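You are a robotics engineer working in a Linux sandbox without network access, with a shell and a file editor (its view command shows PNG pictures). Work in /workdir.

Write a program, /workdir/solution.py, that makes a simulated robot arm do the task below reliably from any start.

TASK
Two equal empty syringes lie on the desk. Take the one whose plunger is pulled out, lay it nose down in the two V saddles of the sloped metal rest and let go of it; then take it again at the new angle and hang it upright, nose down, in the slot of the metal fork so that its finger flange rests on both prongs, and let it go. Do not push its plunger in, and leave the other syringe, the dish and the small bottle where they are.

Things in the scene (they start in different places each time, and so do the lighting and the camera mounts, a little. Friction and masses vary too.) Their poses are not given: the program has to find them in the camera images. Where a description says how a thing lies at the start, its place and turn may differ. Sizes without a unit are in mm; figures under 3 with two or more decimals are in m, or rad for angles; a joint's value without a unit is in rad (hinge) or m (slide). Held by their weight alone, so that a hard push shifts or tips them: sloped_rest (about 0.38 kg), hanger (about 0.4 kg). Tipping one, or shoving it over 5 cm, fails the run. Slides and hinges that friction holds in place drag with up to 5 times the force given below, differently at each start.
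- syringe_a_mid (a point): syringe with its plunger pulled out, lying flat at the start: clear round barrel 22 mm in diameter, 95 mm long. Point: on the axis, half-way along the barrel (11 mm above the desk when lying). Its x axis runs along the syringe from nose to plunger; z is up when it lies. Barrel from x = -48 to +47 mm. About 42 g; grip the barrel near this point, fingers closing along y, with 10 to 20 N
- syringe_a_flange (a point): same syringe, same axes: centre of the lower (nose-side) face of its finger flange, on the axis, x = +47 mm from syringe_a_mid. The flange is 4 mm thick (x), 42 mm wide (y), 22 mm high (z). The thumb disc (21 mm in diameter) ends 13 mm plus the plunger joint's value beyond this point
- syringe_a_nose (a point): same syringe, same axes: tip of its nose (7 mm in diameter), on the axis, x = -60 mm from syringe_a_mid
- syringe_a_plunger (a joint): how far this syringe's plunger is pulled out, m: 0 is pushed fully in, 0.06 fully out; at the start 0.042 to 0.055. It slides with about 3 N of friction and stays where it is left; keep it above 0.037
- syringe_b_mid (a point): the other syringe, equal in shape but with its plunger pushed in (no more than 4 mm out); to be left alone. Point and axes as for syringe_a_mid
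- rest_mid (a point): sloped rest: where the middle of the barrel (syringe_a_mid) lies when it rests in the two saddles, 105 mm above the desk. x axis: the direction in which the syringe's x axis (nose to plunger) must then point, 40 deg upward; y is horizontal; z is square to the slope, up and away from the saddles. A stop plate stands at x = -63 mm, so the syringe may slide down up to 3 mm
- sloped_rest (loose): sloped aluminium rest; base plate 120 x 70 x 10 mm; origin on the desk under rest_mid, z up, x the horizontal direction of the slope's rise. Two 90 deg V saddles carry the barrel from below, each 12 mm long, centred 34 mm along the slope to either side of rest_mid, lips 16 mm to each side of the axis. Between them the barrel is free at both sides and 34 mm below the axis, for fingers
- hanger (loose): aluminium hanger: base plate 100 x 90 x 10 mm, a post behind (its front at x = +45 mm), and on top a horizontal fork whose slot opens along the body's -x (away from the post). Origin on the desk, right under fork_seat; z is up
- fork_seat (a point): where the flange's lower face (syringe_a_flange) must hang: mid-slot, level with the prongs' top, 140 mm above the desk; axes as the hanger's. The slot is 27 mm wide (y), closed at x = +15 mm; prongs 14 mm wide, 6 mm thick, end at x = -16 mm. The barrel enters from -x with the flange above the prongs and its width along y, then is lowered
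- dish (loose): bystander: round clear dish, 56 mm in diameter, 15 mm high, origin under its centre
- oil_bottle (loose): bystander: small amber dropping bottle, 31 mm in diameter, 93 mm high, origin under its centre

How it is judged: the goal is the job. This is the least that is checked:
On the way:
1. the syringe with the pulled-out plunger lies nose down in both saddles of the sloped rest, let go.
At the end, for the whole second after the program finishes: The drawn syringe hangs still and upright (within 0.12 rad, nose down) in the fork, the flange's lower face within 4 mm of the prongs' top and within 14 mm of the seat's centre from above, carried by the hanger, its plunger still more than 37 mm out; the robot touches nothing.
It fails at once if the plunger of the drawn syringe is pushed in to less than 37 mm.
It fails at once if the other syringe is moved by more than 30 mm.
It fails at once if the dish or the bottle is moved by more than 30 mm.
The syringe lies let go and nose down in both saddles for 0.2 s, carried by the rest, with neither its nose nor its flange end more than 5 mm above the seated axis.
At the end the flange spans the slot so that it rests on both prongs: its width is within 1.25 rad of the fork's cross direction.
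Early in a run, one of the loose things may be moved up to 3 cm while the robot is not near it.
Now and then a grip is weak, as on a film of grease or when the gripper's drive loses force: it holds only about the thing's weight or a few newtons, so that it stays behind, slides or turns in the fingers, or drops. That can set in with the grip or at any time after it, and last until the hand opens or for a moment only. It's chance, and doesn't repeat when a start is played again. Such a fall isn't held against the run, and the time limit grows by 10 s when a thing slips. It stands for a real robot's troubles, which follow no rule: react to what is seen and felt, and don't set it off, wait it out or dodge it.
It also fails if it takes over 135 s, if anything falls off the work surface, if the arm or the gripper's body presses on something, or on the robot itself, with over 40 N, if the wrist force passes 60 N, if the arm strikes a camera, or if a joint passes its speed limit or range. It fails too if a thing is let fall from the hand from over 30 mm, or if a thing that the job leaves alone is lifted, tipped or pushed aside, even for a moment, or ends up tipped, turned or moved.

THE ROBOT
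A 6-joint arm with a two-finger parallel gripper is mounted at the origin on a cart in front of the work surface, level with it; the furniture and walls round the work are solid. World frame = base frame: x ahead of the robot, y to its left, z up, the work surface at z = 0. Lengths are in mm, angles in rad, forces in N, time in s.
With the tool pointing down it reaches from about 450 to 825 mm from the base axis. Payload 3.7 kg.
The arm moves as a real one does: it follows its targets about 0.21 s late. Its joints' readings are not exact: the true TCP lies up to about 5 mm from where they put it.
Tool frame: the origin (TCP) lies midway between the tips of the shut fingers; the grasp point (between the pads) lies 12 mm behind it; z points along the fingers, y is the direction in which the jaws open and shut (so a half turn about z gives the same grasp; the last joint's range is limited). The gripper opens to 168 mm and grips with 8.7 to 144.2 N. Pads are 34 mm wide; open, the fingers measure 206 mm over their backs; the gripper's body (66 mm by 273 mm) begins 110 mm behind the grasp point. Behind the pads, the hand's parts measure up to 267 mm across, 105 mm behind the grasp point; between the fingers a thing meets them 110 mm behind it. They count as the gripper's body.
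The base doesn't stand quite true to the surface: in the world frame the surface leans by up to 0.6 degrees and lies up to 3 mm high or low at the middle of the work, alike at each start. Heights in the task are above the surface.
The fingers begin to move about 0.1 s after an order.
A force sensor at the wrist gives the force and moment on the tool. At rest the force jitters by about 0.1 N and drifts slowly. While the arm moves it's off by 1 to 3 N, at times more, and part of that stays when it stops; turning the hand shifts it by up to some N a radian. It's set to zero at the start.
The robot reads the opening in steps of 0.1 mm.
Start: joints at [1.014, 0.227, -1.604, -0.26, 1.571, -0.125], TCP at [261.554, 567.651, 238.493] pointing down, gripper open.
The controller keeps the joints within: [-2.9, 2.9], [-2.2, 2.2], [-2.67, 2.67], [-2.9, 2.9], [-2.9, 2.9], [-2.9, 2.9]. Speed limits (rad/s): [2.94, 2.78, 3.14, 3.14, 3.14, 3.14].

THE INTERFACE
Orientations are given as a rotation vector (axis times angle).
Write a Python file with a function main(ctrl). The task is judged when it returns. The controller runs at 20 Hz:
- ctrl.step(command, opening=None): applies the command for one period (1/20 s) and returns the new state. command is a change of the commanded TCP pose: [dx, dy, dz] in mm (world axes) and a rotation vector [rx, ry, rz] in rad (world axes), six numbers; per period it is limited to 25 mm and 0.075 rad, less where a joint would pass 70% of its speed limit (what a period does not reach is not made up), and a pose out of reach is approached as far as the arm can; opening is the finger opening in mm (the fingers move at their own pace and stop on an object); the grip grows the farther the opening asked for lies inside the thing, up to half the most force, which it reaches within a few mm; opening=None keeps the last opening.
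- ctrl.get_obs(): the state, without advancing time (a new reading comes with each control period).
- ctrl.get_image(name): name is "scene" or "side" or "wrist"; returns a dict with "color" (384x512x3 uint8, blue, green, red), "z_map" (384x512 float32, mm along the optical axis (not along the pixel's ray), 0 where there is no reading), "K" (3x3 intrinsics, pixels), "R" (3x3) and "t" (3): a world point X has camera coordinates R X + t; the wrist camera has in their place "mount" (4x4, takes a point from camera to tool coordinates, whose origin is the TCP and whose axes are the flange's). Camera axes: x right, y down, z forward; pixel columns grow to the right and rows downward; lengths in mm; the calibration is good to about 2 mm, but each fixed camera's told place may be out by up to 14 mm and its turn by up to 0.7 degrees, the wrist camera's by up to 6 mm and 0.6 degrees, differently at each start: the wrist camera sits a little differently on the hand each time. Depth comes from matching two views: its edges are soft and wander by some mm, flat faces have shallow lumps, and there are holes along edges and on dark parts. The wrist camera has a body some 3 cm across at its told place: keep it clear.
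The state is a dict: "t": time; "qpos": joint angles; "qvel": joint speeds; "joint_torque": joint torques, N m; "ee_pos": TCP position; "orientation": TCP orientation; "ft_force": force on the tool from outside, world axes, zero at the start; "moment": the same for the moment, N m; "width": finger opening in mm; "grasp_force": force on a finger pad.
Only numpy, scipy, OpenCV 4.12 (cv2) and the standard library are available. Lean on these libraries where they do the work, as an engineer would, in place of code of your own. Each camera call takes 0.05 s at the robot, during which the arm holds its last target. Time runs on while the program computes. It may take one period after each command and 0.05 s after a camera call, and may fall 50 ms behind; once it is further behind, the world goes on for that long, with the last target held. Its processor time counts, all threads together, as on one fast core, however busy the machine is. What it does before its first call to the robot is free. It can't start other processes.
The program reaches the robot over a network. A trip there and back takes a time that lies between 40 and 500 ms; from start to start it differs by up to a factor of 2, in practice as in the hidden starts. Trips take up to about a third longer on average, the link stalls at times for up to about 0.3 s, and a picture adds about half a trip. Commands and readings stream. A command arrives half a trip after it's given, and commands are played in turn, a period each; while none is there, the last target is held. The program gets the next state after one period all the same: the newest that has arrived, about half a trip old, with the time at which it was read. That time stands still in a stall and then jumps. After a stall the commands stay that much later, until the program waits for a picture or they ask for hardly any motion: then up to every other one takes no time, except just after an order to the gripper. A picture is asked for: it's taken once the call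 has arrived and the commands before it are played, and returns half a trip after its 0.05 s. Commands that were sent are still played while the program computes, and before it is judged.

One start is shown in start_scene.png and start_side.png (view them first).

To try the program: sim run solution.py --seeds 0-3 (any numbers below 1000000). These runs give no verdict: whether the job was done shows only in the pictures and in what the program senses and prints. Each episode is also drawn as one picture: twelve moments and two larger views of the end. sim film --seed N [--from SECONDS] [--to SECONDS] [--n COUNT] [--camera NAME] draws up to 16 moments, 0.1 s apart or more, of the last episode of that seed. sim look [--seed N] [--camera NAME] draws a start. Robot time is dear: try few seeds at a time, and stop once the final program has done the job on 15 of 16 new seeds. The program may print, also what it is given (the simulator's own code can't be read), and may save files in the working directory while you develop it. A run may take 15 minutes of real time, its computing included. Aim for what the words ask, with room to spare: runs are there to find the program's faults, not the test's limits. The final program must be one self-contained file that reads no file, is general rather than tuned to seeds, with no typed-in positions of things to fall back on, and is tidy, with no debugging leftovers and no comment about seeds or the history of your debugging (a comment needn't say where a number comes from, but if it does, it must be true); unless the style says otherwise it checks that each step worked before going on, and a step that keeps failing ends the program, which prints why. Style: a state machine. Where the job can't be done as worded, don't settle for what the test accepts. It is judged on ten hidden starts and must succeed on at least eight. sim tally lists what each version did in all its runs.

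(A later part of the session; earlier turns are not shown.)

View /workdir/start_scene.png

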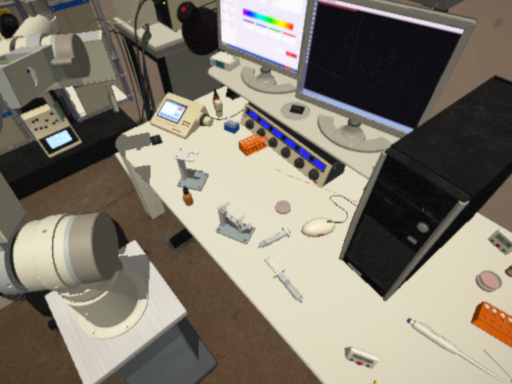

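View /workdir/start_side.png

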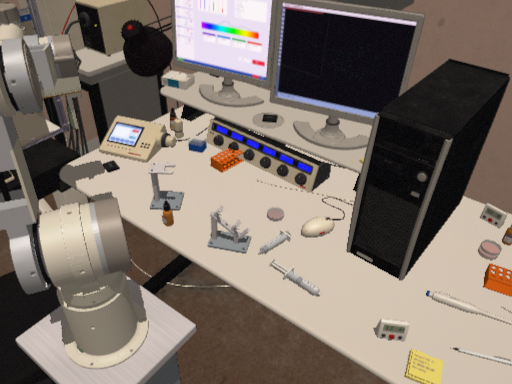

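```bash
cd /workdir; cat > solution.py <<'E'
"""Lay the drawn syringe in the sloped rest, take it again and hang it in the fork.

The job is a state machine (class Job). Poses are 4x4 matrices, lengths are in mm.
Things are found by matching shape models to the wrist camera's depth picture. The
arm is stiff and the link slow, so things are placed by sight, not by pressing: the
camera is calibrated on the fingers, and the held syringe and its target are
measured in the same picture.
"""
import itertools
from collections import Counter
from enum import Enum, auto

import cv2
import numpy as np
from scipy.optimize import least_squares
from scipy.spatial import cKDTree
from scipy.spatial.transform import Rotation

cv2.setNumThreads(1)


class StepFailed(Exception):
    """A step did not work; the state machine may try again."""


class GripLost(StepFailed):
    """The syringe is no longer between the fingers."""


class GripUnfit(StepFailed):
    """The syringe sits in the fingers in a way that is no use for the next step."""


# ---------------------------------------------------------------- poses

def shift(x=0.0, y=0.0, z=0.0):
    T = np.eye(4)
    T[:3, 3] = x, y, z
    return T


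def turn(axis, angle):
    i, j = {"x": (1, 2), "y": (2, 0), "z": (0, 1)}[axis]
    T = np.eye(4)
    T[i, i] = T[j, j] = np.cos(angle)
    T[j, i] = np.sin(angle)
    T[i, j] = -T[j, i]
    return T


def pose(position, rotvec):
    T = shift(*position)
    T[:3, :3] = Rotation.from_rotvec(rotvec).as_matrix()
    return T


def pose_along(position, x_axis, z_hint):
    """Pose with the given x axis and its z axis as near z_hint as can be."""
    y_axis = unit(np.cross(z_hint, x_axis) + 1e-9)
    T = shift(*position)
    T[:3, :3] = np.column_stack([x_axis, y_axis, np.cross(x_axis, y_axis)])
    return T


def unit(v):
    return v / np.linalg.norm(v, axis=-1, keepdims=True)


def to_world(T, points):
    return points @ T[:3, :3].T + T[:3, 3]


def to_local(T, points):
    return (points - T[:3, 3]) @ T[:3, :3]


def distance(A, B):
    return np.linalg.norm(A[:3, 3] - B[:3, 3])


def spread(points, count):
    """At most count of the points, evenly taken."""
    return points[::len(points) // count + 1]


def thin(points, cell, least=1):
    """One point from each grid cell that holds at least so many."""
    keys = np.floor(points / cell).astype(np.int64) @ [1, 1 << 16, 1 << 32]
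    _, first, counts = np.unique(keys, return_index=True, return_counts=True)
    return points[first[counts >= least]]


inv = np.linalg.inv
rad = np.radians
UP = np.array([0.0, 0.0, 1.0])
HAND_DOWN = turn("x", np.pi)


# ---------------------------------------------------------------- arm kinematics

# Link lengths, fitted to the robot's joint and TCP readings.
SHOULDER, UPPER_ARM, FOREARM, SIDE, WRIST, TOOL = 309.58, 334.6, 325.74, 78.0, 230.16, 313.39
TOOL_MOUNT = shift(y=-TOOL) @ turn("x", np.pi / 2) @ turn("z", np.pi / 2)
# Inside the controller's limits, and clear of the wrist singularity and of self-contact.
Q_LOW = np.array([-2.0, -1.0, -2.58, -1.7, 0.35, -2.82])
Q_HIGH = np.array([2.0, 1.6, -0.3, 1.7, 2.79, 2.82])


def link_frames(q):
    """Frames of the forearm, the two wrist links and the tool."""
    elbow = (turn("z", q[0]) @ shift(z=SHOULDER) @ turn("y", q[1])
             @ shift(z=UPPER_ARM) @ turn("y", -q[2]))
    wrist1 = elbow @ shift(z=FOREARM) @ turn("y", q[3])
    wrist2 = wrist1 @ shift(0, SIDE, WRIST) @ turn("z", q[4])
    return elbow, wrist1, wrist2, wrist2 @ turn("y", -q[5]) @ TOOL_MOUNT


def tool_pose(q):
    return link_frames(q)[3]


def joints_for(T):
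    """Joint angles for a tool pose, elbow up as at the start; None if out of reach."""
    centre = T[:3, 3] - TOOL * T[:3, 2]
    radius = np.hypot(centre[0], centre[1])
    if radius < 2 * SIDE:
        return None
    q1 = np.arctan2(centre[1], centre[0]) - np.arcsin(SIDE / radius)
    local = turn("z", -q1) @ T
    zx, zy, zz = local[:3, 2]
    q5, pitch = np.arccos(np.clip(-zy, -1, 1)), np.arctan2(-zz, zx)
    x = np.sqrt(radius ** 2 - SIDE ** 2) - WRIST * np.sin(pitch)
    z = centre[2] - SHOULDER - WRIST * np.cos(pitch)
    cosine = (x * x + z * z - UPPER_ARM ** 2 - FOREARM ** 2) / (2 * UPPER_ARM * FOREARM)
    if abs(cosine) > 1:
        return None
    bend = np.arccos(cosine)
    q2 = np.arctan2(x, z) - np.arctan2(FOREARM * np.sin(bend), UPPER_ARM + FOREARM * cosine)
    last = (turn("z", -q5) @ turn("y", -pitch) @ local)[:3, :3] @ TOOL_MOUNT[:3, :3].T
    q = np.array([q1, q2, -bend, pitch - q2 - bend, q5, np.arctan2(last[2, 0], last[0, 0])])
    return q if np.all((q > Q_LOW) & (q < Q_HIGH)) else None


def joint_path(poses):
    """Joint angles along a run of poses; None if the arm cannot follow it."""
    path = [joints_for(T) for T in poses]
    if any(q is None for q in path) or np.abs(np.diff(path, axis=0)).max() > 1:
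        return None
    return np.array(path)


def straight(A, B, count):
    rotvec = Rotation.from_matrix(A[:3, :3].T @ B[:3, :3]).as_rotvec()
    offset = to_local(A, B[:3, 3])
    return [A @ pose(s * offset, s * rotvec) for s in np.linspace(0, 1, count)]


# ---------------------------------------------------------------- shapes
# Each shape is a signed distance function in its own frame. Sizes that the task
# does not give were measured in depth pictures.

BARREL = 22.0
SLOPE = rad(40)
REST_MID = shift(z=105) @ turn("y", -SLOPE)             # seated syringe in the rest's frame
FORK_TOP = 140.0
FORK_SEAT = shift(z=FORK_TOP - 47) @ turn("y", -np.pi / 2)  # hanging syringe in the hanger's
FINGER_FACE, PAD_DEPTH, PAD_TOP = 17.0, 8.8, -63.0      # landmarks on a finger


def slab_distance(*gaps):
    """Distance to the intersection of perpendicular slabs, from the distances to each."""
    outside = np.sqrt(sum(np.maximum(g, 0) ** 2 for g in gaps))
    return outside + np.minimum(np.maximum.reduce(gaps), 0)


def span(v, low, high):
    return np.abs(v - (low + high) / 2) - (high - low) / 2


def box(x, y, z, x_range, y_range, z_range):
    return slab_distance(span(x, *x_range), span(y, *y_range), span(z, *z_range))


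def syringe_shape(p):
    """The syringe with the plunger as far out as it is at the least."""
    x, y, z = p.T
    r = np.hypot(y, z)
    return np.minimum.reduce([
        slab_distance(span(x, -48, 47), r - BARREL / 2),
        slab_distance(span(x, -60, -40), r - 3.5),
        box(x, y, z, (47, 51), (-21, 21), (-11, 11)),
        box(x, y, z, (47, 100), (-7.5, 7.5), (-1, 1)),
        box(x, y, z, (47, 100), (-1, 1), (-7.5, 7.5))])


def syringe_envelope(p):
    """Room taken by the syringe, whatever its plunger's length."""
    x, y, z = p.T
    return np.minimum(slab_distance(span(x, -60, 117), np.hypot(y, z) - BARREL / 2),
                      box(x, y, z, (47, 51), (-21, 21), (-11, 11)))


def rest_shape(p):
    x, y, z = p.T
    u, _, w = to_local(REST_MID, p).T
    across, above_apex = np.abs(y), w + BARREL / np.sqrt(2)
    along_v, off_v = (above_apex + across) / np.sqrt(2), (above_apex - across) / np.sqrt(2)
    return np.minimum.reduce([
        box(x, y, z, (-55, 65), (-35, 35), (0, 10)),
        box(x, y, z, (45, 57), (-7, 7), (0, 102)),
        box(x, y, z, (-25, -13), (-7, 7), (0, 47)),
        box(u, y, w, (-67, 46), (-7, 7), (-44, -34)),
        box(u, y, w, (-67, -63), (-9, 9), (-44, 7)),
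        box(np.abs(u), y, w, (28, 40), (-6, 6), (-40, -17)),
        box(np.abs(u), along_v, off_v, (28, 40), (-4, 22.6), (-4, 0))])


def fork_outline(x, y):
    prong = np.hypot(x - np.clip(x, -9, 52), np.abs(y) - 20.5) - 7
    return np.minimum(prong, slab_distance(span(x, 15, 59), np.abs(y) - 27.5))


def hanger_shape(p):
    x, y, z = p.T
    return np.minimum.reduce([
        box(x, y, z, (-30, 70), (-45, 45), (0, 10)),
        box(x, y, z, (45, 59), (-15, 15), (0, FORK_TOP - 1)),
        slab_distance(fork_outline(x, y), span(z, FORK_TOP - 6, FORK_TOP))])


def hand_shape(p, width):
    """Fingers, their carriages, the gripper's body and the camera, in the tool frame."""
    x, y, z = p.T
    out = np.abs(y) - width / 2
    return np.minimum.reduce([
        box(x, out, z, (-17, 17), (0, 18), (PAD_TOP, 0)),
        box(x, out, z, (-17, 17), (PAD_DEPTH, 20), (-122, PAD_TOP)),
        box(x, out, z, (-28, 28), (PAD_DEPTH, 50), (-135, -109)),
        box(x, y, z, (-33, 33), (-137, 137), (-258, -122)),
        box(x, y, z, (33, 115), (-35, 10), (-245, -198))])


def hand_corners(width):
    return np.array([(sx * x, sy * y, z) for sx in (-1, 1) for sy in (-1, 1) for x, y, z in
                     ((17, width / 2 + 18, 0), (33, 137, -122), (33, 137, -258))] + [(115, 0, -198)])


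def surface_points(shape, low, high, step):
    grid = np.mgrid[tuple(slice(a, b, step) for a, b in zip(low, high))].reshape(3, -1).T
    points = grid[np.abs(shape(grid)) < step / 2]
    normal = np.stack([shape(points + d) - shape(points - d) for d in 0.1 * np.eye(3)], axis=1)
    return points - shape(points)[:, None] * unit(normal + 1e-9)


SYRINGE_POINTS = surface_points(syringe_envelope, (-62, -23, -13), (120, 24, 14), 3.7)
# Spheres (x, y, z, radius) that cover the forearm and the two wrist links.
LINK_SPHERES = (
    np.array([(0, 0, z, 55) for z in np.linspace(40, 280, 5)]),
    np.array([(0, y, 0, 62) for y in (-45, 15, 75)] + [(0, SIDE, z, 43) for z in (70, 120, 170)]),
    np.array([(0, y, 0, 45) for y in (-35, 0, 35)]))


class Fixture:
    """The rest or the hanger: its shape, and its pose once it has been seen."""

    def __init__(self, name, shape, top_band, top_x):
        self.name, self.shape = name, shape
        self.top_band = top_band    # heights at which its top shows as one small patch
        self.top_x = top_x          # where that patch's centre lies along its x axis
        self.points = surface_points(shape, (-62, -47, 1), (73, 48, 144), 2.9)
        facing_up = self.points[shape(self.points + 3 * UP) > 1.5]
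        high = facing_up[:, 2] > 20
        self.probes = np.vstack([spread(facing_up[high], 130), spread(facing_up[~high], 70)])
        self.pose = None


# ---------------------------------------------------------------- perception

def camera_points(image):
    K, z = image["K"], image["z_map"]
    v, u = np.indices(z.shape, dtype=np.float32)
    return np.stack([(u - K[0, 2]) / K[0, 0] * z, (v - K[1, 2]) / K[1, 1] * z, z], axis=-1)


def sound_depth(z):
    """Pixels that have a reading and do not straddle an edge."""
    kernel = np.ones((3, 3), np.uint8)
    nearest = cv2.erode(np.where(z > 0, z, np.float32(1e5)), kernel)
    return (z > 0) & (cv2.dilate(z, kernel) - nearest < 0.035 * z)


def calibrated_mount(image, width):
    """The wrist camera's mount, shifted so that the fingers are seen where they are."""
    z = image["z_map"]
    seen = to_world(image["mount"], camera_points(image)[sound_depth(z) & (z < 260)])
    offset = np.zeros(3)
    for slack in (8.0, 3.0, 2.0):
        x, y, z = (seen + offset).T
        out = np.abs(y) - width / 2
        inner = x < FINGER_FACE - slack - 1
        face = (np.abs(out - 12) < 4) & (np.abs(z + 45) < 30) & (np.abs(x - FINGER_FACE) < slack)
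        shank = inner & (np.abs(z + 83) < 10) & (np.abs(out - PAD_DEPTH) < slack)
        pad_top = inner & (np.abs(out - 4) < 3) & (np.abs(z - PAD_TOP) < slack)
        sides = shank & (y > 0), shank & (y < 0)
        if min(m.sum() for m in (face, pad_top, *sides)) < 15:
            raise StepFailed("the fingers are not seen well enough to calibrate the camera")
        offset += (FINGER_FACE - np.median(x[face]),
                   -np.mean([np.median(y[m]) for m in sides]),
                   PAD_TOP - np.median(z[pad_top]))
    return shift(*offset) @ image["mount"]


def fit_desk(points):
    """Frame on the desk's plane, near the world frame; None if too little desk is seen."""
    points = spread(points[np.abs(points[:, 2]) < 20], 2500)
    if len(points) < 200:
        return None
    design = np.column_stack([points[:, :2], np.ones(len(points))])
    plane = np.array([0, 0, np.median(points[:, 2])])
    for band in (6, 3, 2, 1.5):
        near = np.abs(design @ plane - points[:, 2]) < band
        plane = np.linalg.lstsq(design[near], points[near, 2], rcond=None)[0]
    return pose((0, 0, plane[2]), (plane[1], -plane[0], 0))


class View:
    """One wrist picture as a cloud of world points."""

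    def __init__(self, image, tool, mount, width, last_desk):
        self.tool, self.camera, self.K = tool, tool @ mount, image["K"]
        raw = image["z_map"]
        self.depth = np.where(raw > 0, raw, cv2.medianBlur(raw, 3))
        in_tool = to_world(mount, camera_points(dict(image, z_map=self.depth)))
        self.cloud = to_world(tool, in_tool)
        self.hand = (self.depth > 0) & (self.depth < 120)
        close = (self.depth >= 120) & (self.depth < 270)
        self.hand[close] = hand_shape(in_tool[close], width) < 3.5
        self.sound = sound_depth(raw) & ~self.hand & (raw < 900)
        self.points = self.cloud[self.sound]
        around = np.linalg.norm(self.points[:, :2] - tool[:2, 3], axis=1) < 300
        desk = fit_desk(self.points[around])
        self.desk = last_desk if desk is None else desk
        self.height = (self.cloud - self.desk[:3, 3]) @ self.desk[:3, 2]

    def gap(self, points):
        """How far behind each point the camera sees a surface; NaN where it cannot tell."""
        p = to_local(self.camera, points)
        z = np.maximum(p[..., 2], 1)
        u = np.rint(p[..., 0] / z * self.K[0, 0] + self.K[0, 2]).astype(int)
        v = np.rint(p[..., 1] / z * self.K[1, 1] + self.K[1, 2]).astype(int)
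        rows, columns = self.depth.shape
        inside = (u >= 0) & (u < columns) & (v >= 0) & (v < rows)
        u, v = u * inside, v * inside
        seen = self.depth[v, u]
        return np.where(inside & (seen > 0) & ~self.hand[v, u], seen - z, np.nan)

    def near(self, T, radius):
        return self.points[np.sum((self.points - T[:3, 3]) ** 2, axis=1) < radius ** 2]


def agreement(gap, tolerance, hidden_share=0.1):
    """How well surface probes match the picture, -1 to 1; hidden probes say nothing."""
    gap = np.nan_to_num(gap, nan=-1e3)
    seen = gap > -3 * tolerance
    votes = (2 * np.exp(-(gap / tolerance) ** 2 / 2) - 1) * seen
    return votes.sum(-1) / (seen.sum(-1) + hidden_share * (~seen).sum(-1))


def refine(T, residuals, stiffness):
    """Robust least-squares update of a pose; stiffness holds the loose directions."""
    def moved(v):
        return T @ pose(v[:3], v[3:] / 100)

    def errors(v):
        return np.concatenate([residuals(moved(v)), stiffness * v])

    return moved(least_squares(errors, np.zeros(6), loss="soft_l1", f_scale=0.8,
                               ftol=1e-3, xtol=1e-3, max_nfev=10).x)


def fork_rim(view, T):
    """Points on the edge of the fork's top face where nothing nearer hides it."""
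    local = to_local(T, view.cloud)
    top = (np.abs(local[..., 2] - FORK_TOP + 1) < 4) & (view.depth > 0) & ~view.hand
    top[top] = fork_outline(*local[top][:, :2].T) < 5
    top = cv2.morphologyEx(top.astype(np.uint8), cv2.MORPH_OPEN, np.ones((2, 2), np.uint8),
                           anchor=(0, 0)) & top
    nearer = (view.hand | ((local[..., 2] > FORK_TOP + 6) & (view.depth > 0))).astype(np.uint8)
    rim = top & ~cv2.erode(top, cv2.getStructuringElement(cv2.MORPH_CROSS, (3, 3)))
    rim = view.cloud[(rim > 0) & (cv2.dilate(nearer, np.ones((9, 9), np.uint8)) == 0)]
    return rim[np.abs(fork_outline(*to_local(T, rim)[:, :2].T)) < 5]


def fit_fixture(view, fixture, T):
    around = view.near(T @ shift(z=60), 140)
    for reach in (9, 4, 3):
        local = to_local(T, around)
        off, height = fixture.shape(local), local[:, 2]
        body = np.vstack([spread(around[(off < reach) & (height > 20)], 450),
                          spread(around[(off < reach) & (height > 5) & (height <= 20)], 250)])
        desk = spread(around[(off > 15) & (np.abs(height) < reach)], 150)
        rim = fork_rim(view, T) if fixture.shape is hanger_shape else np.empty((0, 3))

        def residuals(T):
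            edge = fork_outline(*to_local(T, rim)[:, :2].T)
            inset = np.clip(edge.sum() / max(len(edge), 1), -2, 1)
            return np.concatenate([fixture.shape(to_local(T, body)),
                                   to_local(T, desk)[:, 2], edge - inset])

        T = refine(T, residuals, 0.3)
    return T


def find_fixture(view, fixture):
    """Pose of the rest or the hanger in a view, and how well it matches."""
    guesses = [] if fixture.pose is None else [fixture.pose]
    low, high = fixture.top_band
    band = (view.height > low) & (view.height < high) & view.sound
    count, labels = cv2.connectedComponents(cv2.dilate(band.astype(np.uint8), np.ones((5, 5))))
    labels, points = labels[band], to_local(view.desk, view.cloud[band])
    for patch in (points[labels == k, :2] for k in range(1, count)):
        if len(patch) < 25 or not 15 < np.ptp(patch, axis=0).max() < 110:
            continue
        centre = view.desk @ shift(*patch.mean(axis=0))
        if fixture.pose is None or distance(centre, fixture.pose) < 100:
            guesses += [centre @ turn("z", yaw) @ shift(dx - fixture.top_x, dy)
                        for yaw in rad(np.arange(0, 360, 10))
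                        for dx, dy in ((0, 0), (7, 0), (-7, 0), (0, 7), (0, -7))]
    if not guesses:
        return None, -1.0

    def score(poses):
        return agreement(view.gap(np.array([to_world(T, fixture.probes) for T in poses])), 4.0)

    T = fit_fixture(view, fixture, guesses[np.argmax(score(guesses))])
    return T, score([T])[0]


def syringe_scores(view, mids, axes):
    """How well a syringe with its plunger out matches the view at each mid point and axis."""
    across = unit(np.cross(axes, mids - view.camera[:3, 3]))
    frames = np.stack([axes, across, np.cross(axes, across)], axis=1)  # z faces the camera

    def gap(probes):
        return view.gap(mids[:, None] + np.array(probes, float) @ frames)

    barrel = agreement(gap([(x, 0, 11) for x in range(-42, 43, 12)]), 3.5, 0.2)
    rod = agreement(gap([(x, 0, 4) for x in range(60, 95, 8)]), 5.0, 0.3)
    wings = agreement(gap([(49, y, 6) for y in (-16, -14, 14, 16)]), 6.0, 1.0)
    beside = gap([(x, y, 3) for x in (-42, -15, 15) for y in (-18, 18)] + [(-70, 0, 3)]
                 + [(x, y, 7) for x in (62, 75, 88) for y in (-13, 13)])
    free = 1 - 2 * np.mean(np.abs(np.nan_to_num(beside, nan=1e3) + 7) < 11, axis=1)
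    return 0.3 * barrel + 0.25 * rod + 0.15 * wings + 0.3 * np.minimum(free, barrel + 0.5)


def fit_syringe(view, T):
    around = view.near(T @ shift(20), 95)
    around = around[to_local(view.desk, around)[:, 2] > 9]
    for reach in (7, 4, 2.5):
        local = to_local(T, around)
        near = (syringe_shape(local) < reach) & (local[:, 0] < 92)
        ends = (np.abs(local[:, 0] - 49) < 10) | (local[:, 0] < -42)
        body = np.vstack([spread(around[near & ends], 300), spread(around[near & ~ends], 300)])
        if len(body) < 30:
            break
        T = refine(T, lambda T: syringe_shape(to_local(T, body)), np.array([.2] * 5 + [.2]))
    return T


def best_syringe(view, mids, axes, z_hint, tries=3):
    """Refine the most promising distinct guesses; return the best pose and its score."""
    scores = syringe_scores(view, mids, axes)
    best = None, -1.0
    for _ in range(tries):
        k = np.argmax(scores)
        if scores[k] < max(0.0, best[1] - 0.3):
            break
        T = fit_syringe(view, pose_along(mids[k], axes[k], z_hint(axes[k])))
        best = max(best, (T, syringe_score(view, T)), key=lambda found: found[1])
        scores[(np.linalg.norm(mids - mids[k], axis=1) < 15) & (axes @ axes[k] > 0.95)] = -1
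    return best


def syringe_score(view, T):
    return syringe_scores(view, T[None, :3, 3], T[None, :3, 0])[0]


def find_syringe(view, fixtures, around=None):
    """Search a view for the drawn syringe, lying anyhow; return its pose and score."""
    # A barrel is a ridge in the depth picture, and any two of its points give an axis.
    depth = np.where(view.depth > 0, view.depth, cv2.dilate(view.depth, np.ones((7, 7))))
    depth = np.where(view.hand, np.float32(1e3), depth)
    size = int(36 * view.K[0, 0] / max(view.camera[2, 3] - 40, 200)) | 1
    relief = cv2.morphologyEx(depth, cv2.MORPH_BLACKHAT, np.ones((size, size), np.uint8))
    ridge = ((relief > 12) & (view.height > 13) & (view.height < 170) & ~view.hand)
    core = cv2.distanceTransform(ridge.astype(np.uint8), cv2.DIST_L2, 3) * depth / view.K[0, 0] > 6
    points = view.cloud[core & view.sound]
    points = points[np.hypot(points[:, 0], points[:, 1]) < 850]
    if around is not None:
        points = points[np.linalg.norm(points - around[:3, 3], axis=1) < 110]
    for fixture in fixtures:
        if fixture.pose is not None:
            points = points[fixture.shape(to_local(fixture.pose, points)) > 5]
    points = spread(thin(points, 4.0), 1200)
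    points = points + 10 * unit(points - view.camera[:3, 3])
    a, b = points[cKDTree(points).query_pairs(65, output_type="ndarray").T]
    apart = np.flatnonzero(np.linalg.norm(a - b, axis=1) > 45)
    if not len(apart):
        return None, -1.0
    apart = np.random.default_rng(0).permutation(apart)[:6000]
    mids, axes = (a[apart] + b[apart]) / 2, unit(a[apart] - b[apart])
    return best_syringe(view, np.vstack([mids, mids]), np.vstack([axes, -axes]), lambda axis: UP)


def find_held_syringe(view):
    """Search the plane between the pads for a syringe that has slid or turned."""
    lean, along, inside = (g.ravel() for g in np.meshgrid(
        rad(np.arange(0, 360, 4)), np.arange(-48, 49, 4), (3, 8, 13, 18, 24)))
    axes = np.column_stack([np.cos(lean), 0 * lean, -np.sin(lean)])
    mids = to_world(view.tool, -inside[:, None] * UP - along[:, None] * axes)
    return best_syringe(view, mids, axes @ view.tool[:3, :3].T,
                        lambda axis: np.cross(view.tool[:3, 1], axis))


# ---------------------------------------------------------------- obstacles and paths

class Scene:
    """What is known of the desk and the things on it, and the room they leave."""

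    def __init__(self):
        self.rest = Fixture("rest", rest_shape, (117, 134), 31.0)
        self.hanger = Fixture("hanger", hanger_shape, (134, 147), 27.0)
        self.fixtures = self.rest, self.hanger
        self.desk = np.eye(4)
        self.syringe = None     # world pose when last seen
        self.tall = np.empty((0, 3))
        self.clutter = np.empty((0, 3))

    def add_tall_things(self, image, q):
        """From a fixed camera: what stands too high for the wrist camera to see."""
        points = (camera_points(image)[sound_depth(image["z_map"])] - image["t"]) @ image["R"]
        points = points[(points[:, 2] > 190) & (np.linalg.norm(points, axis=1) < 1300)]
        points = thin(points, 15.0)
        x, y, _ = to_local(turn("z", q[0]), points).T
        robot = (x < np.linalg.norm(tool_pose(q)[:2, 3]) + 170) & (x > -250) & (np.abs(y - 40) < 240)
        self.tall = points[~robot]

    def absorb(self, view):
        """Forget what the view looks through, add what it shows, leave out modelled things."""
        usable = cv2.erode((view.sound | (view.depth == 0)).astype(np.uint8), np.ones((3, 3)))
        fresh = view.cloud[(usable > 0) & view.sound & (view.height > 7) & (view.depth < 700)]
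        kept = self.clutter[~(view.gap(self.clutter) > 12)]
        points = thin(np.vstack([thin(fresh, 6.0, 2), kept]), 6.0)
        models = [(f.shape, f.pose) for f in self.fixtures] + [(syringe_envelope, self.syringe)]
        for shape, T in models:
            if T is not None:
                points = points[shape(to_local(T, points)) > 11]
        self.clutter = points

    def obstacles(self, without=None, syringe=False):
        parts = [self.tall, self.clutter]
        parts += [to_world(f.pose, f.points[::4]) for f in self.fixtures
                  if f.pose is not None and f is not without]
        if syringe and self.syringe is not None:
            parts.append(to_world(self.syringe, SYRINGE_POINTS[::3]))
        return Obstacles(np.vstack(parts), self.desk)

    def height(self, T, points):
        """Height above the desk of the lowest of some points given in frame T."""
        return to_local(self.desk, to_world(T, points))[:, 2].min()


class Obstacles:
    """Clearance of the arm, the hand and the held syringe from a set of points."""
    FAR = 40.0

    def __init__(self, points, desk):
        self.points, self.desk = points, desk
        self.tree = cKDTree(points, balanced_tree=False)

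    def clearance(self, q, width, held=None):
        if q is None:
            return -np.inf
        *links, tool = link_frames(q)
        centres = np.vstack([to_world(F, s[:, :3]) for F, s in zip(links, LINK_SPHERES)])
        radii = np.concatenate([s[:, 3] for s in LINK_SPHERES])
        free = np.minimum(self.tree.query(centres, distance_upper_bound=110)[0], centres[:, 2])
        near = to_local(tool, self.points[self.tree.query_ball_point(to_world(tool, -110 * UP), 240)])
        gaps = [(free - radii).min(), hand_shape(near, width).min(initial=self.FAR)]
        if held is not None:
            gaps.append(syringe_envelope(to_local(held, near)).min(initial=self.FAR))
        return min(gaps)

    def along(self, poses, width, held=None):
        return min(self.clearance(joints_for(T), width, held) for T in poses)

    def in_transit(self, q, width, held):
        """Clearance that counts the desk too."""
        outline = hand_corners(width)
        if held is not None:
            outline = np.vstack([outline, to_world(held, SYRINGE_POINTS[::10])])
        height = to_local(self.desk, to_world(tool_pose(q), outline))[:, 2].min()
        return min(height, self.clearance(q, width, held))


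def plan_transit(obstacles, start, goal, width, held):
    """A joint path that arches as little as it can over, and round, what is in the way."""
    def ease(u):
        u = np.clip(u, 0, 1)
        return u * u * (3 - 2 * u)

    wanted = min(20.0, *(obstacles.in_transit(q, width, held) - 2 for q in (start, goal)))
    u = np.linspace(0, 1, int(np.clip(20 * np.abs(goal - start).max(), 16, 50)))
    timings = ease(u), ease(1.7 * u - 0.7), ease(1.7 * u)   # last joint: evenly, late, early
    best, best_gap = None, min(wanted - 1, 6.0)
    for rise, pull, timing in itertools.product((0, 30, 70, 120, 190), (0, 70), timings):
        path = start + np.column_stack([ease(u)] * 5 + [timing]) * (goal - start)
        poses = [tool_pose(q) for q in path]
        for T, arch in zip(poses, np.sin(np.pi * u)):
            T[:3, 3] += arch * (rise * UP - pull * unit(T[:3, 3] * (1 - UP)))
        path = joint_path(poses)
        if path is None:
            continue
        gap = np.inf
        for q in path[np.argsort(np.abs(u - 0.5))]:
            gap = min(gap, obstacles.in_transit(q, width, held))
            if gap < best_gap:
                break
        if gap >= wanted:
            return path
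        if gap > best_gap:
            best, best_gap = path, gap
    if best is None:
        raise StepFailed("no free path")
    return best


# ---------------------------------------------------------------- robot

class Robot:
    """Smooth, watched motions, the gripper and the wrist camera."""
    PERIOD = 0.05
    JOINT_SPEED, TURN_SPEED, RAMP = 1.5, 1.35, 0.4  # rad/s, rad/s, s
    BUMP_FORCE = 14.0
    GRIP_RANGE = 12.0, 19.0

    def __init__(self, ctrl):
        self.ctrl = ctrl
        self.obs = ctrl.get_obs()
        self.target = self.measured_pose()
        self.opening = self.obs["width"]
        self.gripping = False
        self.mount = None

    def measured_pose(self):
        return pose(self.obs["ee_pos"], self.obs["orientation"])

    def command(self, T):
        rotvec = Rotation.from_matrix(T[:3, :3] @ self.target[:3, :3].T).as_rotvec()
        self.obs = self.ctrl.step(np.r_[T[:3, 3] - self.target[:3, 3], rotvec], self.opening)
        self.target = T

    def wait(self, seconds):
        for _ in range(round(seconds / self.PERIOD)):
            self.command(self.target)

    def fingers_empty(self):
        return self.obs["grasp_force"] < 1 and self.obs["width"] < self.opening + 0.2

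    def follow(self, path, speed):
        """Run along a joint path; turn back on a bump, stop if the grip is lost."""
        poses = [tool_pose(q) for q in path]
        steps = np.linalg.norm(np.diff([T[:3, 3] for T in poses], axis=0), axis=1)
        rotations = Rotation.from_matrix([T[:3, :3] for T in poses])
        turns = (rotations[1:] * rotations[:-1].inv()).magnitude()
        durations = np.maximum.reduce([steps / speed, turns / self.TURN_SPEED,
                                       np.abs(np.diff(path, axis=0)).max(axis=1) / self.JOINT_SPEED])
        knots = np.r_[0, np.cumsum(durations + 1e-6)]
        ramp = np.hanning(round(self.RAMP / self.PERIOD) + 2)
        times = np.cumsum(np.convolve(np.ones(int(knots[-1] / self.PERIOD) + 1), ramp))
        times *= knots[-1] / times[-1]
        force, done, empty = self.obs["ft_force"], [self.target], 0
        for q in np.column_stack([np.interp(times, knots, joint) for joint in path.T]):
            self.command(tool_pose(q))
            done.append(self.target)
            if np.linalg.norm(self.obs["ft_force"] - force) > self.BUMP_FORCE:
                for T in done[:-25:-1]:
                    self.command(T)
                self.wait(0.5)
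                raise StepFailed("bumped into something")
            empty = empty + 1 if self.gripping and self.fingers_empty() else 0
            if empty > 3:
                raise GripLost("the fingers have closed on nothing")

    def line(self, T, speed):
        path = joint_path(straight(self.target, T, 8))
        if path is None:
            raise StepFailed("a straight move is out of reach")
        self.follow(path, speed)

    def grip(self):
        """Close on the barrel and set the force by the depth of the order."""
        self.wait(0.3)
        self.opening = BARREL + 4
        self.wait(0.25)
        self.opening = BARREL - 0.7
        low, high = self.GRIP_RANGE
        for _ in range(5):
            self.wait(1.0)
            force = self.obs["grasp_force"]
            if low <= force <= high:
                break
            self.opening += np.clip((force - 15) / 25, -0.5, 0.5)
        self.gripping = True
        if self.fingers_empty():
            raise GripLost("the fingers have closed on nothing")

    def release(self, opening):
        self.wait(0.5)
        self.gripping = False
        for self.opening in np.linspace(self.opening, opening, 8):
            self.wait(self.PERIOD)
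        self.wait(0.3)

    def look(self, desk):
        """A wrist picture taken with the arm at rest."""
        self.wait(0.55)
        for _ in range(4):
            image = self.ctrl.get_image("wrist")
            self.obs = self.ctrl.get_obs()
            if np.abs(self.obs["qvel"]).max() < 0.02:
                break
            self.wait(0.2)
        else:
            raise StepFailed("the arm does not come to rest")
        tool = self.measured_pose()
        if distance(tool, self.target) > 3:
            self.target = tool
        if self.mount is None:
            self.mount = calibrated_mount(image, self.obs["width"])
        return View(image, tool, self.mount, self.obs["width"], desk)


# ---------------------------------------------------------------- the job

class State(Enum):
    SURVEY = auto()     # find the rest, the hanger and the drawn syringe
    PICK = auto()       # take the syringe from where it lies
    LAY = auto()        # lay it in the saddles and let go
    REGRASP = auto()    # check that it is seated and take it at the new angle
    HANG = auto()       # hang it in the fork and let go
    VERIFY = auto()     # check that it hangs
    PUT_DOWN = auto()   # lay a badly held syringe on the desk
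    SEARCH = auto()     # find the syringe again
    DONE = auto()


def grasp_frame(lean, along, inside=12.0, flip=False):
    """Tool pose in the syringe's frame.

    The hand leans towards the plunger by lean and meets the axis at x = along, which
    lies inside mm behind the fingertips. The camera is on the plunger's side unless flip.
    """
    return shift(along) @ turn("y", lean) @ HAND_DOWN @ turn("z", np.pi * flip) @ shift(z=inside)


def raised(T, height):
    return shift(z=height) @ T


class Job:
    MAX_TRIES = 6
    SEEN_FIXTURE, SEEN_SYRINGE = 0.5, 0.55      # least scores of a match
    FAST, CARRY, NEAR, FINE = 380.0, 300.0, 110.0, 45.0     # mm/s
    OPEN = 44.0
    TIP_GAP = 3.5       # fingertips above the desk
    HOVER = 75.0        # hand behind a grasp while it looks
    # Tool places (x, y, z, yaw) from which the camera covers the band the arm can reach.
    LOOKOUTS = ((470, 200, 280, 0), (460, -130, 270, 0), (430, -200, 250, -0.9),
                (430, 330, 270, 0.8), (500, 30, 250, -1.5), (500, 30, 250, 1.5))

    def __init__(self, ctrl):
        self.scene = Scene()
        self.robot = Robot(ctrl)
        self.held = None        # the syringe's pose in the tool frame while it is gripped
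        self.laid = False       # it has been seen lying free in the saddles

    def run(self):
        handlers = {State.SURVEY: self.survey, State.PICK: self.pick, State.LAY: self.lay,
                    State.REGRASP: self.regrasp, State.HANG: self.hang, State.VERIFY: self.verify,
                    State.PUT_DOWN: self.put_down, State.SEARCH: self.search}
        state, tries, trouble = State.SURVEY, Counter(), "none"
        while state is not State.DONE:
            tries[state] += 1
            if tries[state] > self.MAX_TRIES:
                print(f"giving up: {state.name} keeps failing; last trouble: {trouble}")
                return
            print(f"{self.robot.obs['t']:6.1f} s  {state.name}")
            try:
                state = handlers[state]()
            except StepFailed as failure:
                trouble = f"{state.name}: {failure}"
                print(f"{self.robot.obs['t']:6.1f} s  {trouble}")
                state = self.after_failure(state, failure)
        print(f"{self.robot.obs['t']:6.1f} s  done: the syringe hangs in the fork")

    def after_failure(self, state, failure):
        if state is State.SURVEY:
            return state
        if isinstance(failure, GripUnfit):
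            return State.PUT_DOWN
        if isinstance(failure, GripLost) or self.held is None:
            return State.SEARCH
        return state if state in (State.LAY, State.HANG) else State.PUT_DOWN

    # -- moving and looking

    def go(self, T):
        start, goal = joints_for(self.robot.target), joints_for(T)
        if start is None or goal is None:
            raise StepFailed("a pose is out of reach")
        obstacles = self.scene.obstacles(syringe=self.held is None)
        path = plan_transit(obstacles, start, goal, self.robot.opening, self.held)
        self.robot.follow(path, self.FAST if self.held is None else self.CARRY)

    def look(self):
        view = self.robot.look(self.scene.desk)
        self.scene.desk = view.desk
        return view

    def locate(self, view, fixture):
        T, score = find_fixture(view, fixture)
        if score < self.SEEN_FIXTURE:
            raise StepFailed(f"the {fixture.name} is not recognised")
        fixture.pose = T

    def syringe_at(self, view, expected):
        """The syringe's pose if it is seen at about the expected one, else None."""
        T = fit_syringe(view, expected)
        return T if syringe_score(view, T) > self.SEEN_SYRINGE else None

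    def measure_grip(self, view):
        """Update how the syringe sits in the fingers."""
        T = self.syringe_at(view, view.tool @ self.held)
        if T is None or distance(T, view.tool @ self.held) > 4:
            found, score = find_held_syringe(view)
            if score > (self.SEEN_SYRINGE if T is None else syringe_score(view, T)):
                T = found
            elif T is None and self.robot.fingers_empty():
                raise GripLost("the syringe is not in the hand")
            elif T is None:
                if found is not None:
                    self.held = inv(view.tool) @ found
                raise GripUnfit("the syringe is felt in the hand but not well seen")
        if T[:3, 1] @ (view.tool @ self.held)[:3, 1] < 0:
            T = T @ turn("x", np.pi)
        self.scene.syringe, self.held = T, inv(view.tool) @ T

    def square_grip(self):
        """The held pose without the syringe's roll about its own axis."""
        across = np.array([0, np.sign(self.held[1, 1]), 0])
        return pose_along(self.held[:3, 3], self.held[:3, 0], np.cross(self.held[:3, 0], across))

    def take(self, grasp, way_out):
        """Go in from the hover pose, grip, lift and check the grip."""
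        self.robot.line(grasp, self.NEAR)
        self.held = inv(grasp) @ self.scene.syringe
        self.robot.grip()
        self.robot.line(shift(*way_out) @ grasp, self.NEAR)
        self.measure_grip(self.look())

    def let_go(self, opening):
        self.robot.release(opening)
        self.scene.syringe, self.held = self.robot.target @ self.held, None
        self.robot.line(self.robot.target @ shift(z=-self.HOVER), self.NEAR)

    def is_seated(self, T):
        seat = self.scene.rest.pose @ REST_MID
        ends = to_local(seat, to_world(T, np.array([(-60.0, 0, 0), (47.0, 0, 0)])))
        return np.abs(ends[:, 1:]).max() < 3.5 and -54 > ends[0, 0] > -66

    def is_hanging(self, T):
        hanger = self.scene.hanger.pose
        x, y, z = to_local(hanger, to_world(T, np.array([47.0, 0, 0])))
        return np.hypot(x, y) < 11 and abs(z - FORK_TOP) < 3.5 and T[:3, 0] @ hanger[:3, 2] > np.cos(0.1)

    # -- planning of grasps and placements

    @staticmethod
    def fixture_gap(fixture, tool, width):
        return hand_shape(to_local(inv(fixture.pose) @ tool, fixture.points), width).min()

    def lay_plan(self, held, obstacles):
        """Tool pose that seats the held syringe, and the room to spare (mm) there."""
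        rest, plans = self.scene.rest, []
        for along in (2.0, 0.0, 4.0):
            tool = rest.pose @ REST_MID @ shift(along, 0, 0.8) @ inv(held)
            plans.append((min(self.fixture_gap(rest, tool, BARREL) - 2.5, 2), tool))
        spare, tool = max(plans, key=lambda plan: plan[0])
        poses = tool, tool @ shift(z=-self.HOVER)
        return tool, min(spare, obstacles.along(poses, self.OPEN, held) - 6)

    def hang_plan(self, held, obstacles, swings=(0, 10, -10, 20, -20, 30, -30)):
        """Tool pose that hangs the held syringe, the way back out, and the room to spare."""
        hanger, best = self.scene.hanger, (None, None, -np.inf, None)
        for swing in swings:
            tool = hanger.pose @ shift(z=0.7) @ turn("z", rad(swing)) @ FORK_SEAT @ inv(held)
            climb = -tool[2, 2] / np.hypot(tool[0, 2], tool[1, 2])
            out = -hanger.pose[:3, 0] + np.clip(climb, 0.2, 0.9) * hanger.pose[:3, 2]
            spare = min(self.fixture_gap(hanger, raised(tool, 3), BARREL) - 2.5, 3 - abs(swing) / 30)
            if spare > best[2]:
                poses = [shift(*back * out) @ tool for back in (0, 30, 60)]
                spare = min(spare, (obstacles.along(poses, self.OPEN, held) - 6) / 3)
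            if spare > best[2]:
                best = tool, out, spare, swing
        return best

    def pick_plan(self):
        """Grasp pose and opening; a grasp that also fits the rest is preferred."""
        scene = self.scene
        T = pose_along(scene.syringe[:3, 3], scene.syringe[:3, 0], scene.desk[:3, 2])
        obstacles, round_rest = scene.obstacles(), scene.obstacles(without=scene.rest)
        options = itertools.product((0, 10, -10, 20, -20, 35, -35), (0, 5, -5, 15, -15, 27, -30),
                                    (False, True), (0, 15, -15))
        best, best_merit = None, -np.inf
        for cost, lean, along, flip, roll in sorted(
                (abs(l) / 4 + abs(a) / 2 + 2 * f + abs(r) / 2, l, a, f, r) for l, a, f, r in options):
            if best_merit >= 10 - cost:
                break
            grasp = T @ turn("x", rad(roll)) @ grasp_frame(rad(lean), along, flip=flip)
            gap = scene.height(grasp, hand_corners(self.OPEN))
            back = max(0, self.TIP_GAP - gap) / max(-grasp[2, 2], 0.3)
            for inside in (12 - back, min(6.5, 12 - back)):
                tool = grasp @ shift(z=inside - 12)
                if inside < 4 or joints_for(tool) is None or joints_for(tool @ shift(z=-self.HOVER)) is None:
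                    continue
                for opening in (self.OPEN, 33.0):
                    poses = [tool @ shift(z=-back) for back in (0, 35, self.HOVER)]
                    room = obstacles.along(poses, opening)
                    merit = min(room, 10) - cost - (opening < self.OPEN)
                    if room > 2 and merit > best_merit:
                        held = inv(grasp_frame(rad(lean), along, inside, flip))
                        merit -= 40 * (self.lay_plan(held, round_rest)[1] < 0)
                        if merit > best_merit:
                            best, best_merit = (tool, opening), merit
        if best is None:
            raise StepFailed("no room to grasp the syringe")
        return best

    def regrasp_plan(self):
        """The grasp on the seated syringe that leaves most room here and at the fork."""
        scene = self.scene
        seat = scene.rest.pose @ REST_MID
        T = seat @ shift(to_local(seat, scene.syringe[:3, 3])[0])
        round_rest, round_fork = scene.obstacles(scene.rest), scene.obstacles(scene.hanger)
        best, best_spare = None, 0.0
        for lean, along in itertools.product((28, 33, 23, 38, 18), (0, -2, 2, -4, 4)):
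            frame = grasp_frame(rad(lean), along)
            tool = T @ frame
            spare = min(self.fixture_gap(scene.rest, tool, BARREL) - 2.5, 3)
            if spare > best_spare:
                spare = min(spare, round_rest.along((tool, tool @ shift(z=-self.HOVER)), self.OPEN) - 6)
            if spare > best_spare:
                spare = min(spare, self.hang_plan(inv(frame), round_fork)[2])
            if spare > best_spare:
                best, best_spare = tool, spare
        if best is None:
            raise StepFailed("no grasp fits both the rest and the fork")
        return best

    def put_down_pose(self, x, y, yaw):
        """Tool pose that holds the syringe just above the desk, as level as the hand allows."""
        held = self.square_grip()
        if held[2, 2] > 0:
            held = held @ turn("x", np.pi)
        lean = np.arctan2(-inv(held)[0, 2], -inv(held)[2, 2])
        slant = np.clip(lean, -rad(50), rad(50)) - lean
        tool = self.scene.desk @ shift(x, y) @ turn("z", yaw) @ turn("y", slant) @ inv(held)
        return self.just_above_desk(tool)

    def just_above_desk(self, tool):
        lowest = min(self.scene.height(tool, hand_corners(self.OPEN)),
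                     self.scene.height(tool @ self.held, SYRINGE_POINTS))
        return raised(tool, self.TIP_GAP - lowest)

    # -- states

    def visit_lookouts(self, order):
        """Yield a view from each of the lookouts that can be reached."""
        for x, y, z, yaw in order:
            T = shift(x, y, z) @ turn("z", yaw) @ HAND_DOWN
            if self.scene.obstacles().along([T], self.OPEN) > 20:
                self.go(T)
                yield self.look()

    def survey(self):
        robot, scene = self.robot, self.scene
        if robot.mount is None:
            scene.add_tall_things(robot.ctrl.get_image("scene"), robot.obs["qpos"])
            self.look()
        robot.opening = self.OPEN
        best = Counter()
        for count, view in enumerate(self.visit_lookouts(self.LOOKOUTS), 1):
            for fixture in scene.fixtures:
                T, score = find_fixture(view, fixture)
                if score > max(self.SEEN_FIXTURE, best[fixture] - 0.1):
                    fixture.pose, best[fixture] = T, score
            T, score = find_syringe(view, scene.fixtures)
            if score > max(self.SEEN_SYRINGE, best["syringe"] - 0.1):
                scene.syringe, best["syringe"] = T, score
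            scene.absorb(view)
            if count >= 2 and len(best) == 3:
                return State.PICK
        raise StepFailed("the rest, the hanger and the drawn syringe were not all found")

    def pick(self):
        scene = self.scene
        grasp, opening = self.pick_plan()
        for _ in range(3):
            self.robot.opening = self.OPEN
            self.go(grasp @ shift(z=-self.HOVER))
            view = self.look()
            T, score = find_syringe(view, scene.fixtures, around=scene.syringe)
            if score < self.SEEN_SYRINGE:
                raise StepFailed("the syringe is not where it was")
            scene.syringe = T
            scene.absorb(view)
            planned, (grasp, opening) = grasp, self.pick_plan()
            if distance(planned, grasp) < 12 and planned[:3, 0] @ grasp[:3, 0] > np.cos(0.2):
                break
        else:
            raise StepFailed("the syringe's pose does not settle")
        self.robot.opening = opening
        self.robot.line(grasp @ shift(z=-45), self.NEAR)
        self.take(grasp, 45 * UP)
        return State.LAY

    def lay(self):
        scene = self.scene

        def plan():
            tool, spare = self.lay_plan(self.square_grip(), scene.obstacles(without=scene.rest))
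            if spare < 0:
                raise GripUnfit("the syringe cannot be laid in the rest as it is held")
            return tool

        # From behind and beside its place, the held syringe does not hide the rest.
        tool, obstacles = plan(), scene.obstacles()
        lookouts = [tool @ shift(-45, side, -back) for back in (85, 120) for side in (-35, 35)]
        self.go(max(lookouts, key=lambda T: min(obstacles.along([T], BARREL, self.held), 25)))
        view = self.look()
        self.measure_grip(view)
        self.locate(view, scene.rest)
        scene.absorb(view)
        self.go(shift(*30 * (scene.rest.pose @ REST_MID)[:3, 2]) @ plan())
        self.measure_grip(self.look())
        tool = plan()
        self.robot.line(shift(*15 * (scene.rest.pose @ REST_MID)[:3, 2]) @ tool, self.NEAR)
        self.robot.line(tool, self.FINE)
        self.let_go(self.OPEN)
        return State.REGRASP

    def regrasp(self):
        scene = self.scene
        self.robot.opening = self.OPEN
        self.go(self.regrasp_plan() @ shift(z=-self.HOVER))
        view = self.look()
        T = self.syringe_at(view, scene.syringe)
        if T is None or not self.is_seated(T):
            raise StepFailed("the syringe does not lie in both saddles")
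        self.laid, scene.syringe = True, T
        scene.absorb(view)
        grasp = self.regrasp_plan()
        self.robot.line(grasp @ shift(z=-45), self.NEAR)
        self.take(grasp, 45 * unit((scene.rest.pose @ REST_MID)[:3, 2] + UP))
        return State.HANG

    def hang(self):
        scene = self.scene

        def plan(**choice):
            tool, out, spare, swing = self.hang_plan(
                self.square_grip(), scene.obstacles(without=scene.hanger), **choice)
            if spare < -0.5:
                raise GripUnfit("the syringe cannot be hung as it is held")
            return tool, out, swing

        (tool, out, _), obstacles = plan(), scene.obstacles()
        lookouts = [shift(*80 * out + rise * UP) @ tool @ shift(y=side)
                    for rise in (10, 45) for side in (-40, 40)]
        self.go(max(lookouts, key=lambda T: min(obstacles.along([T], BARREL, self.held), 25)))
        view = self.look()
        self.measure_grip(view)
        self.locate(view, scene.hanger)
        scene.absorb(view)
        tool, out, swing = plan()
        self.go(shift(*42 * out) @ raised(tool, 3))
        view = self.look()
        self.measure_grip(view)
        self.locate(view, scene.hanger)
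        tool, out, _ = plan(swings=[swing])
        self.robot.line(shift(*36 * out) @ raised(tool, 3), self.FINE)
        self.robot.line(raised(tool, 3), self.FINE)
        self.robot.line(tool, self.FINE)
        self.let_go(self.OPEN)
        return State.VERIFY

    def verify(self):
        view = self.look()
        T = self.syringe_at(view, self.scene.hanger.pose @ FORK_SEAT)
        if T is None or not self.is_hanging(T):
            raise StepFailed("the syringe does not hang in the fork")
        return State.DONE

    def put_down(self):
        scene = self.scene
        obstacles, here = scene.obstacles(), joints_for(self.robot.target)
        spots = []
        for radius, bearing, yaw in itertools.product(
                (470, 530, 590), np.arange(-0.6, 0.61, 0.1), np.arange(8) * np.pi / 4):
            tool = self.put_down_pose(radius * np.cos(bearing), radius * np.sin(bearing), yaw)
            q = joints_for(tool)
            if q is not None:
                spots.append((np.abs(q - here).max() + distance(tool, self.robot.target) / 300, tool))
        spots = [tool for _, tool in sorted(spots, key=lambda spot: spot[0])]
        tool = next((T for room in (35, 15) for T in spots
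                     if obstacles.along([T], self.OPEN, self.held) > room
                     and obstacles.along([raised(T, 70), T @ shift(z=-self.HOVER)], self.OPEN) > 15), None)
        if tool is None:
            raise StepFailed("no free place on the desk")
        self.go(raised(tool, 70))
        try:
            self.measure_grip(self.look())
        except GripUnfit:
            pass    # it is put down all the same, by the best estimate there is
        self.robot.line(self.just_above_desk(tool), self.NEAR)
        self.let_go(self.OPEN)
        return State.SEARCH

    def search(self):
        robot, scene = self.robot, self.scene
        robot.gripping = False
        view = self.look()
        if self.held is not None:
            T, score = find_held_syringe(view)
            if not robot.fingers_empty():
                if T is not None:
                    self.held = inv(view.tool) @ T
                robot.gripping = True
                return State.PUT_DOWN
            self.held = None
            robot.release(self.OPEN)
        robot.opening = self.OPEN
        x, y = robot.target[:2, 3]
        lookouts = sorted(self.LOOKOUTS, key=lambda p: np.hypot(p[0] - x, p[1] - y) + 150 * abs(p[3]))
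        for view in itertools.chain([view], self.visit_lookouts(lookouts)):
            T = self.syringe_at(view, scene.hanger.pose @ FORK_SEAT)
            if T is not None and self.is_hanging(T) and self.laid:
                scene.syringe = T
                if distance(robot.target, T) < self.HOVER - 15:
                    robot.line(robot.target @ shift(z=-self.HOVER), self.NEAR)
                return State.VERIFY
            T, score = find_syringe(view, scene.fixtures)
            if score > self.SEEN_SYRINGE:
                scene.syringe = T
                scene.absorb(view)
                return State.REGRASP if self.is_seated(T) else State.PICK
        raise StepFailed("the syringe is nowhere to be seen")


def main(ctrl):
    Job(ctrl).run()
E
cat > t1.py <<'E'
import solution as S, pickle, time, numpy as np, sys
from solution import *
np.set_printoptions(precision=1,suppress=True)
def d(T): return 'None' if T is None else '%s yaw %.1f pitch %.1f roll %.1f'%(T[:3,3],np.degrees(np.arctan2(T[1,0],T[0,0])),np.degrees(np.arcsin(T[2,0])),np.degrees(np.arcsin(T[2,1])))
for s in ['p1']+[f's{i}' for i in range(3,11)]:
    log,shots=pickle.load(open(f'data/{s}.pkl','rb'))
    o=log[-1][0];assert np.allclose(joints_for(pose(o['ee_pos'],o['orientation'])),o['qpos'],atol=1e-3)
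    W=[x for x in shots if x[0]=='wrist'];sc=Scene()
    M=calibrated_mount(W[0][1],W[0][2]['width']);print(s,'mount',(M-W[0][1]['mount'])[:3,3],(calibrated_mount(W[1][1],W[1][2]['width'])-W[0][1]['mount'])[:3,3])
    for n,im,o in W[s!='p1':]:
        t=time.process_time();v=View(im,pose(o['ee_pos'],o['orientation']),M,o['width'],np.eye(4));ts=[time.process_time()-t]
        print(' view',o['ee_pos'],'desk',to_world(v.desk,np.array([500,0,0.]))[2].round(1))
        for f in sc.fixtures:
            t=time.process_time();T,score=find_fixture(v,f);ts.append(time.process_time()-t)
            if score>.5:f.pose=T
            if score>0:print('   ',f.name,d(T),'%.2f'%score)
        t=time.process_time();T,score=find_syringe(v,sc.fixtures);ts.append(time.process_time()-t)
        print('    syr',d(T),'%.2f'%score,np.round(np.array(ts)*1000))
E
OPENBLAS_NUM_THREADS=1 python3 t1.py
```

```text
Traceback (most recent call last):
  File "/workdir/t1.py", line 9, in <module>
    M=calibrated_mount(W[0][1],W[0][2]['width']);print(s,'mount',(M-W[0][1]['mount'])[:3,3],(calibrated_mount(W[1][1],W[1][2]['width'])-W[0][1]['mount'])[:3,3])
                                                                                             ~~~~~~~~~~~~~~~~^^^^^^^^^^^^^^^^^^^^^^^^^^
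  File "/workdir/solution.py", line 306, in calibrated_mount
    raise StepFailed("the fingers are not seen well enough to calibrate the camera")
solution.StepFailed: the fingers are not seen well enough to calibrate the camera
```

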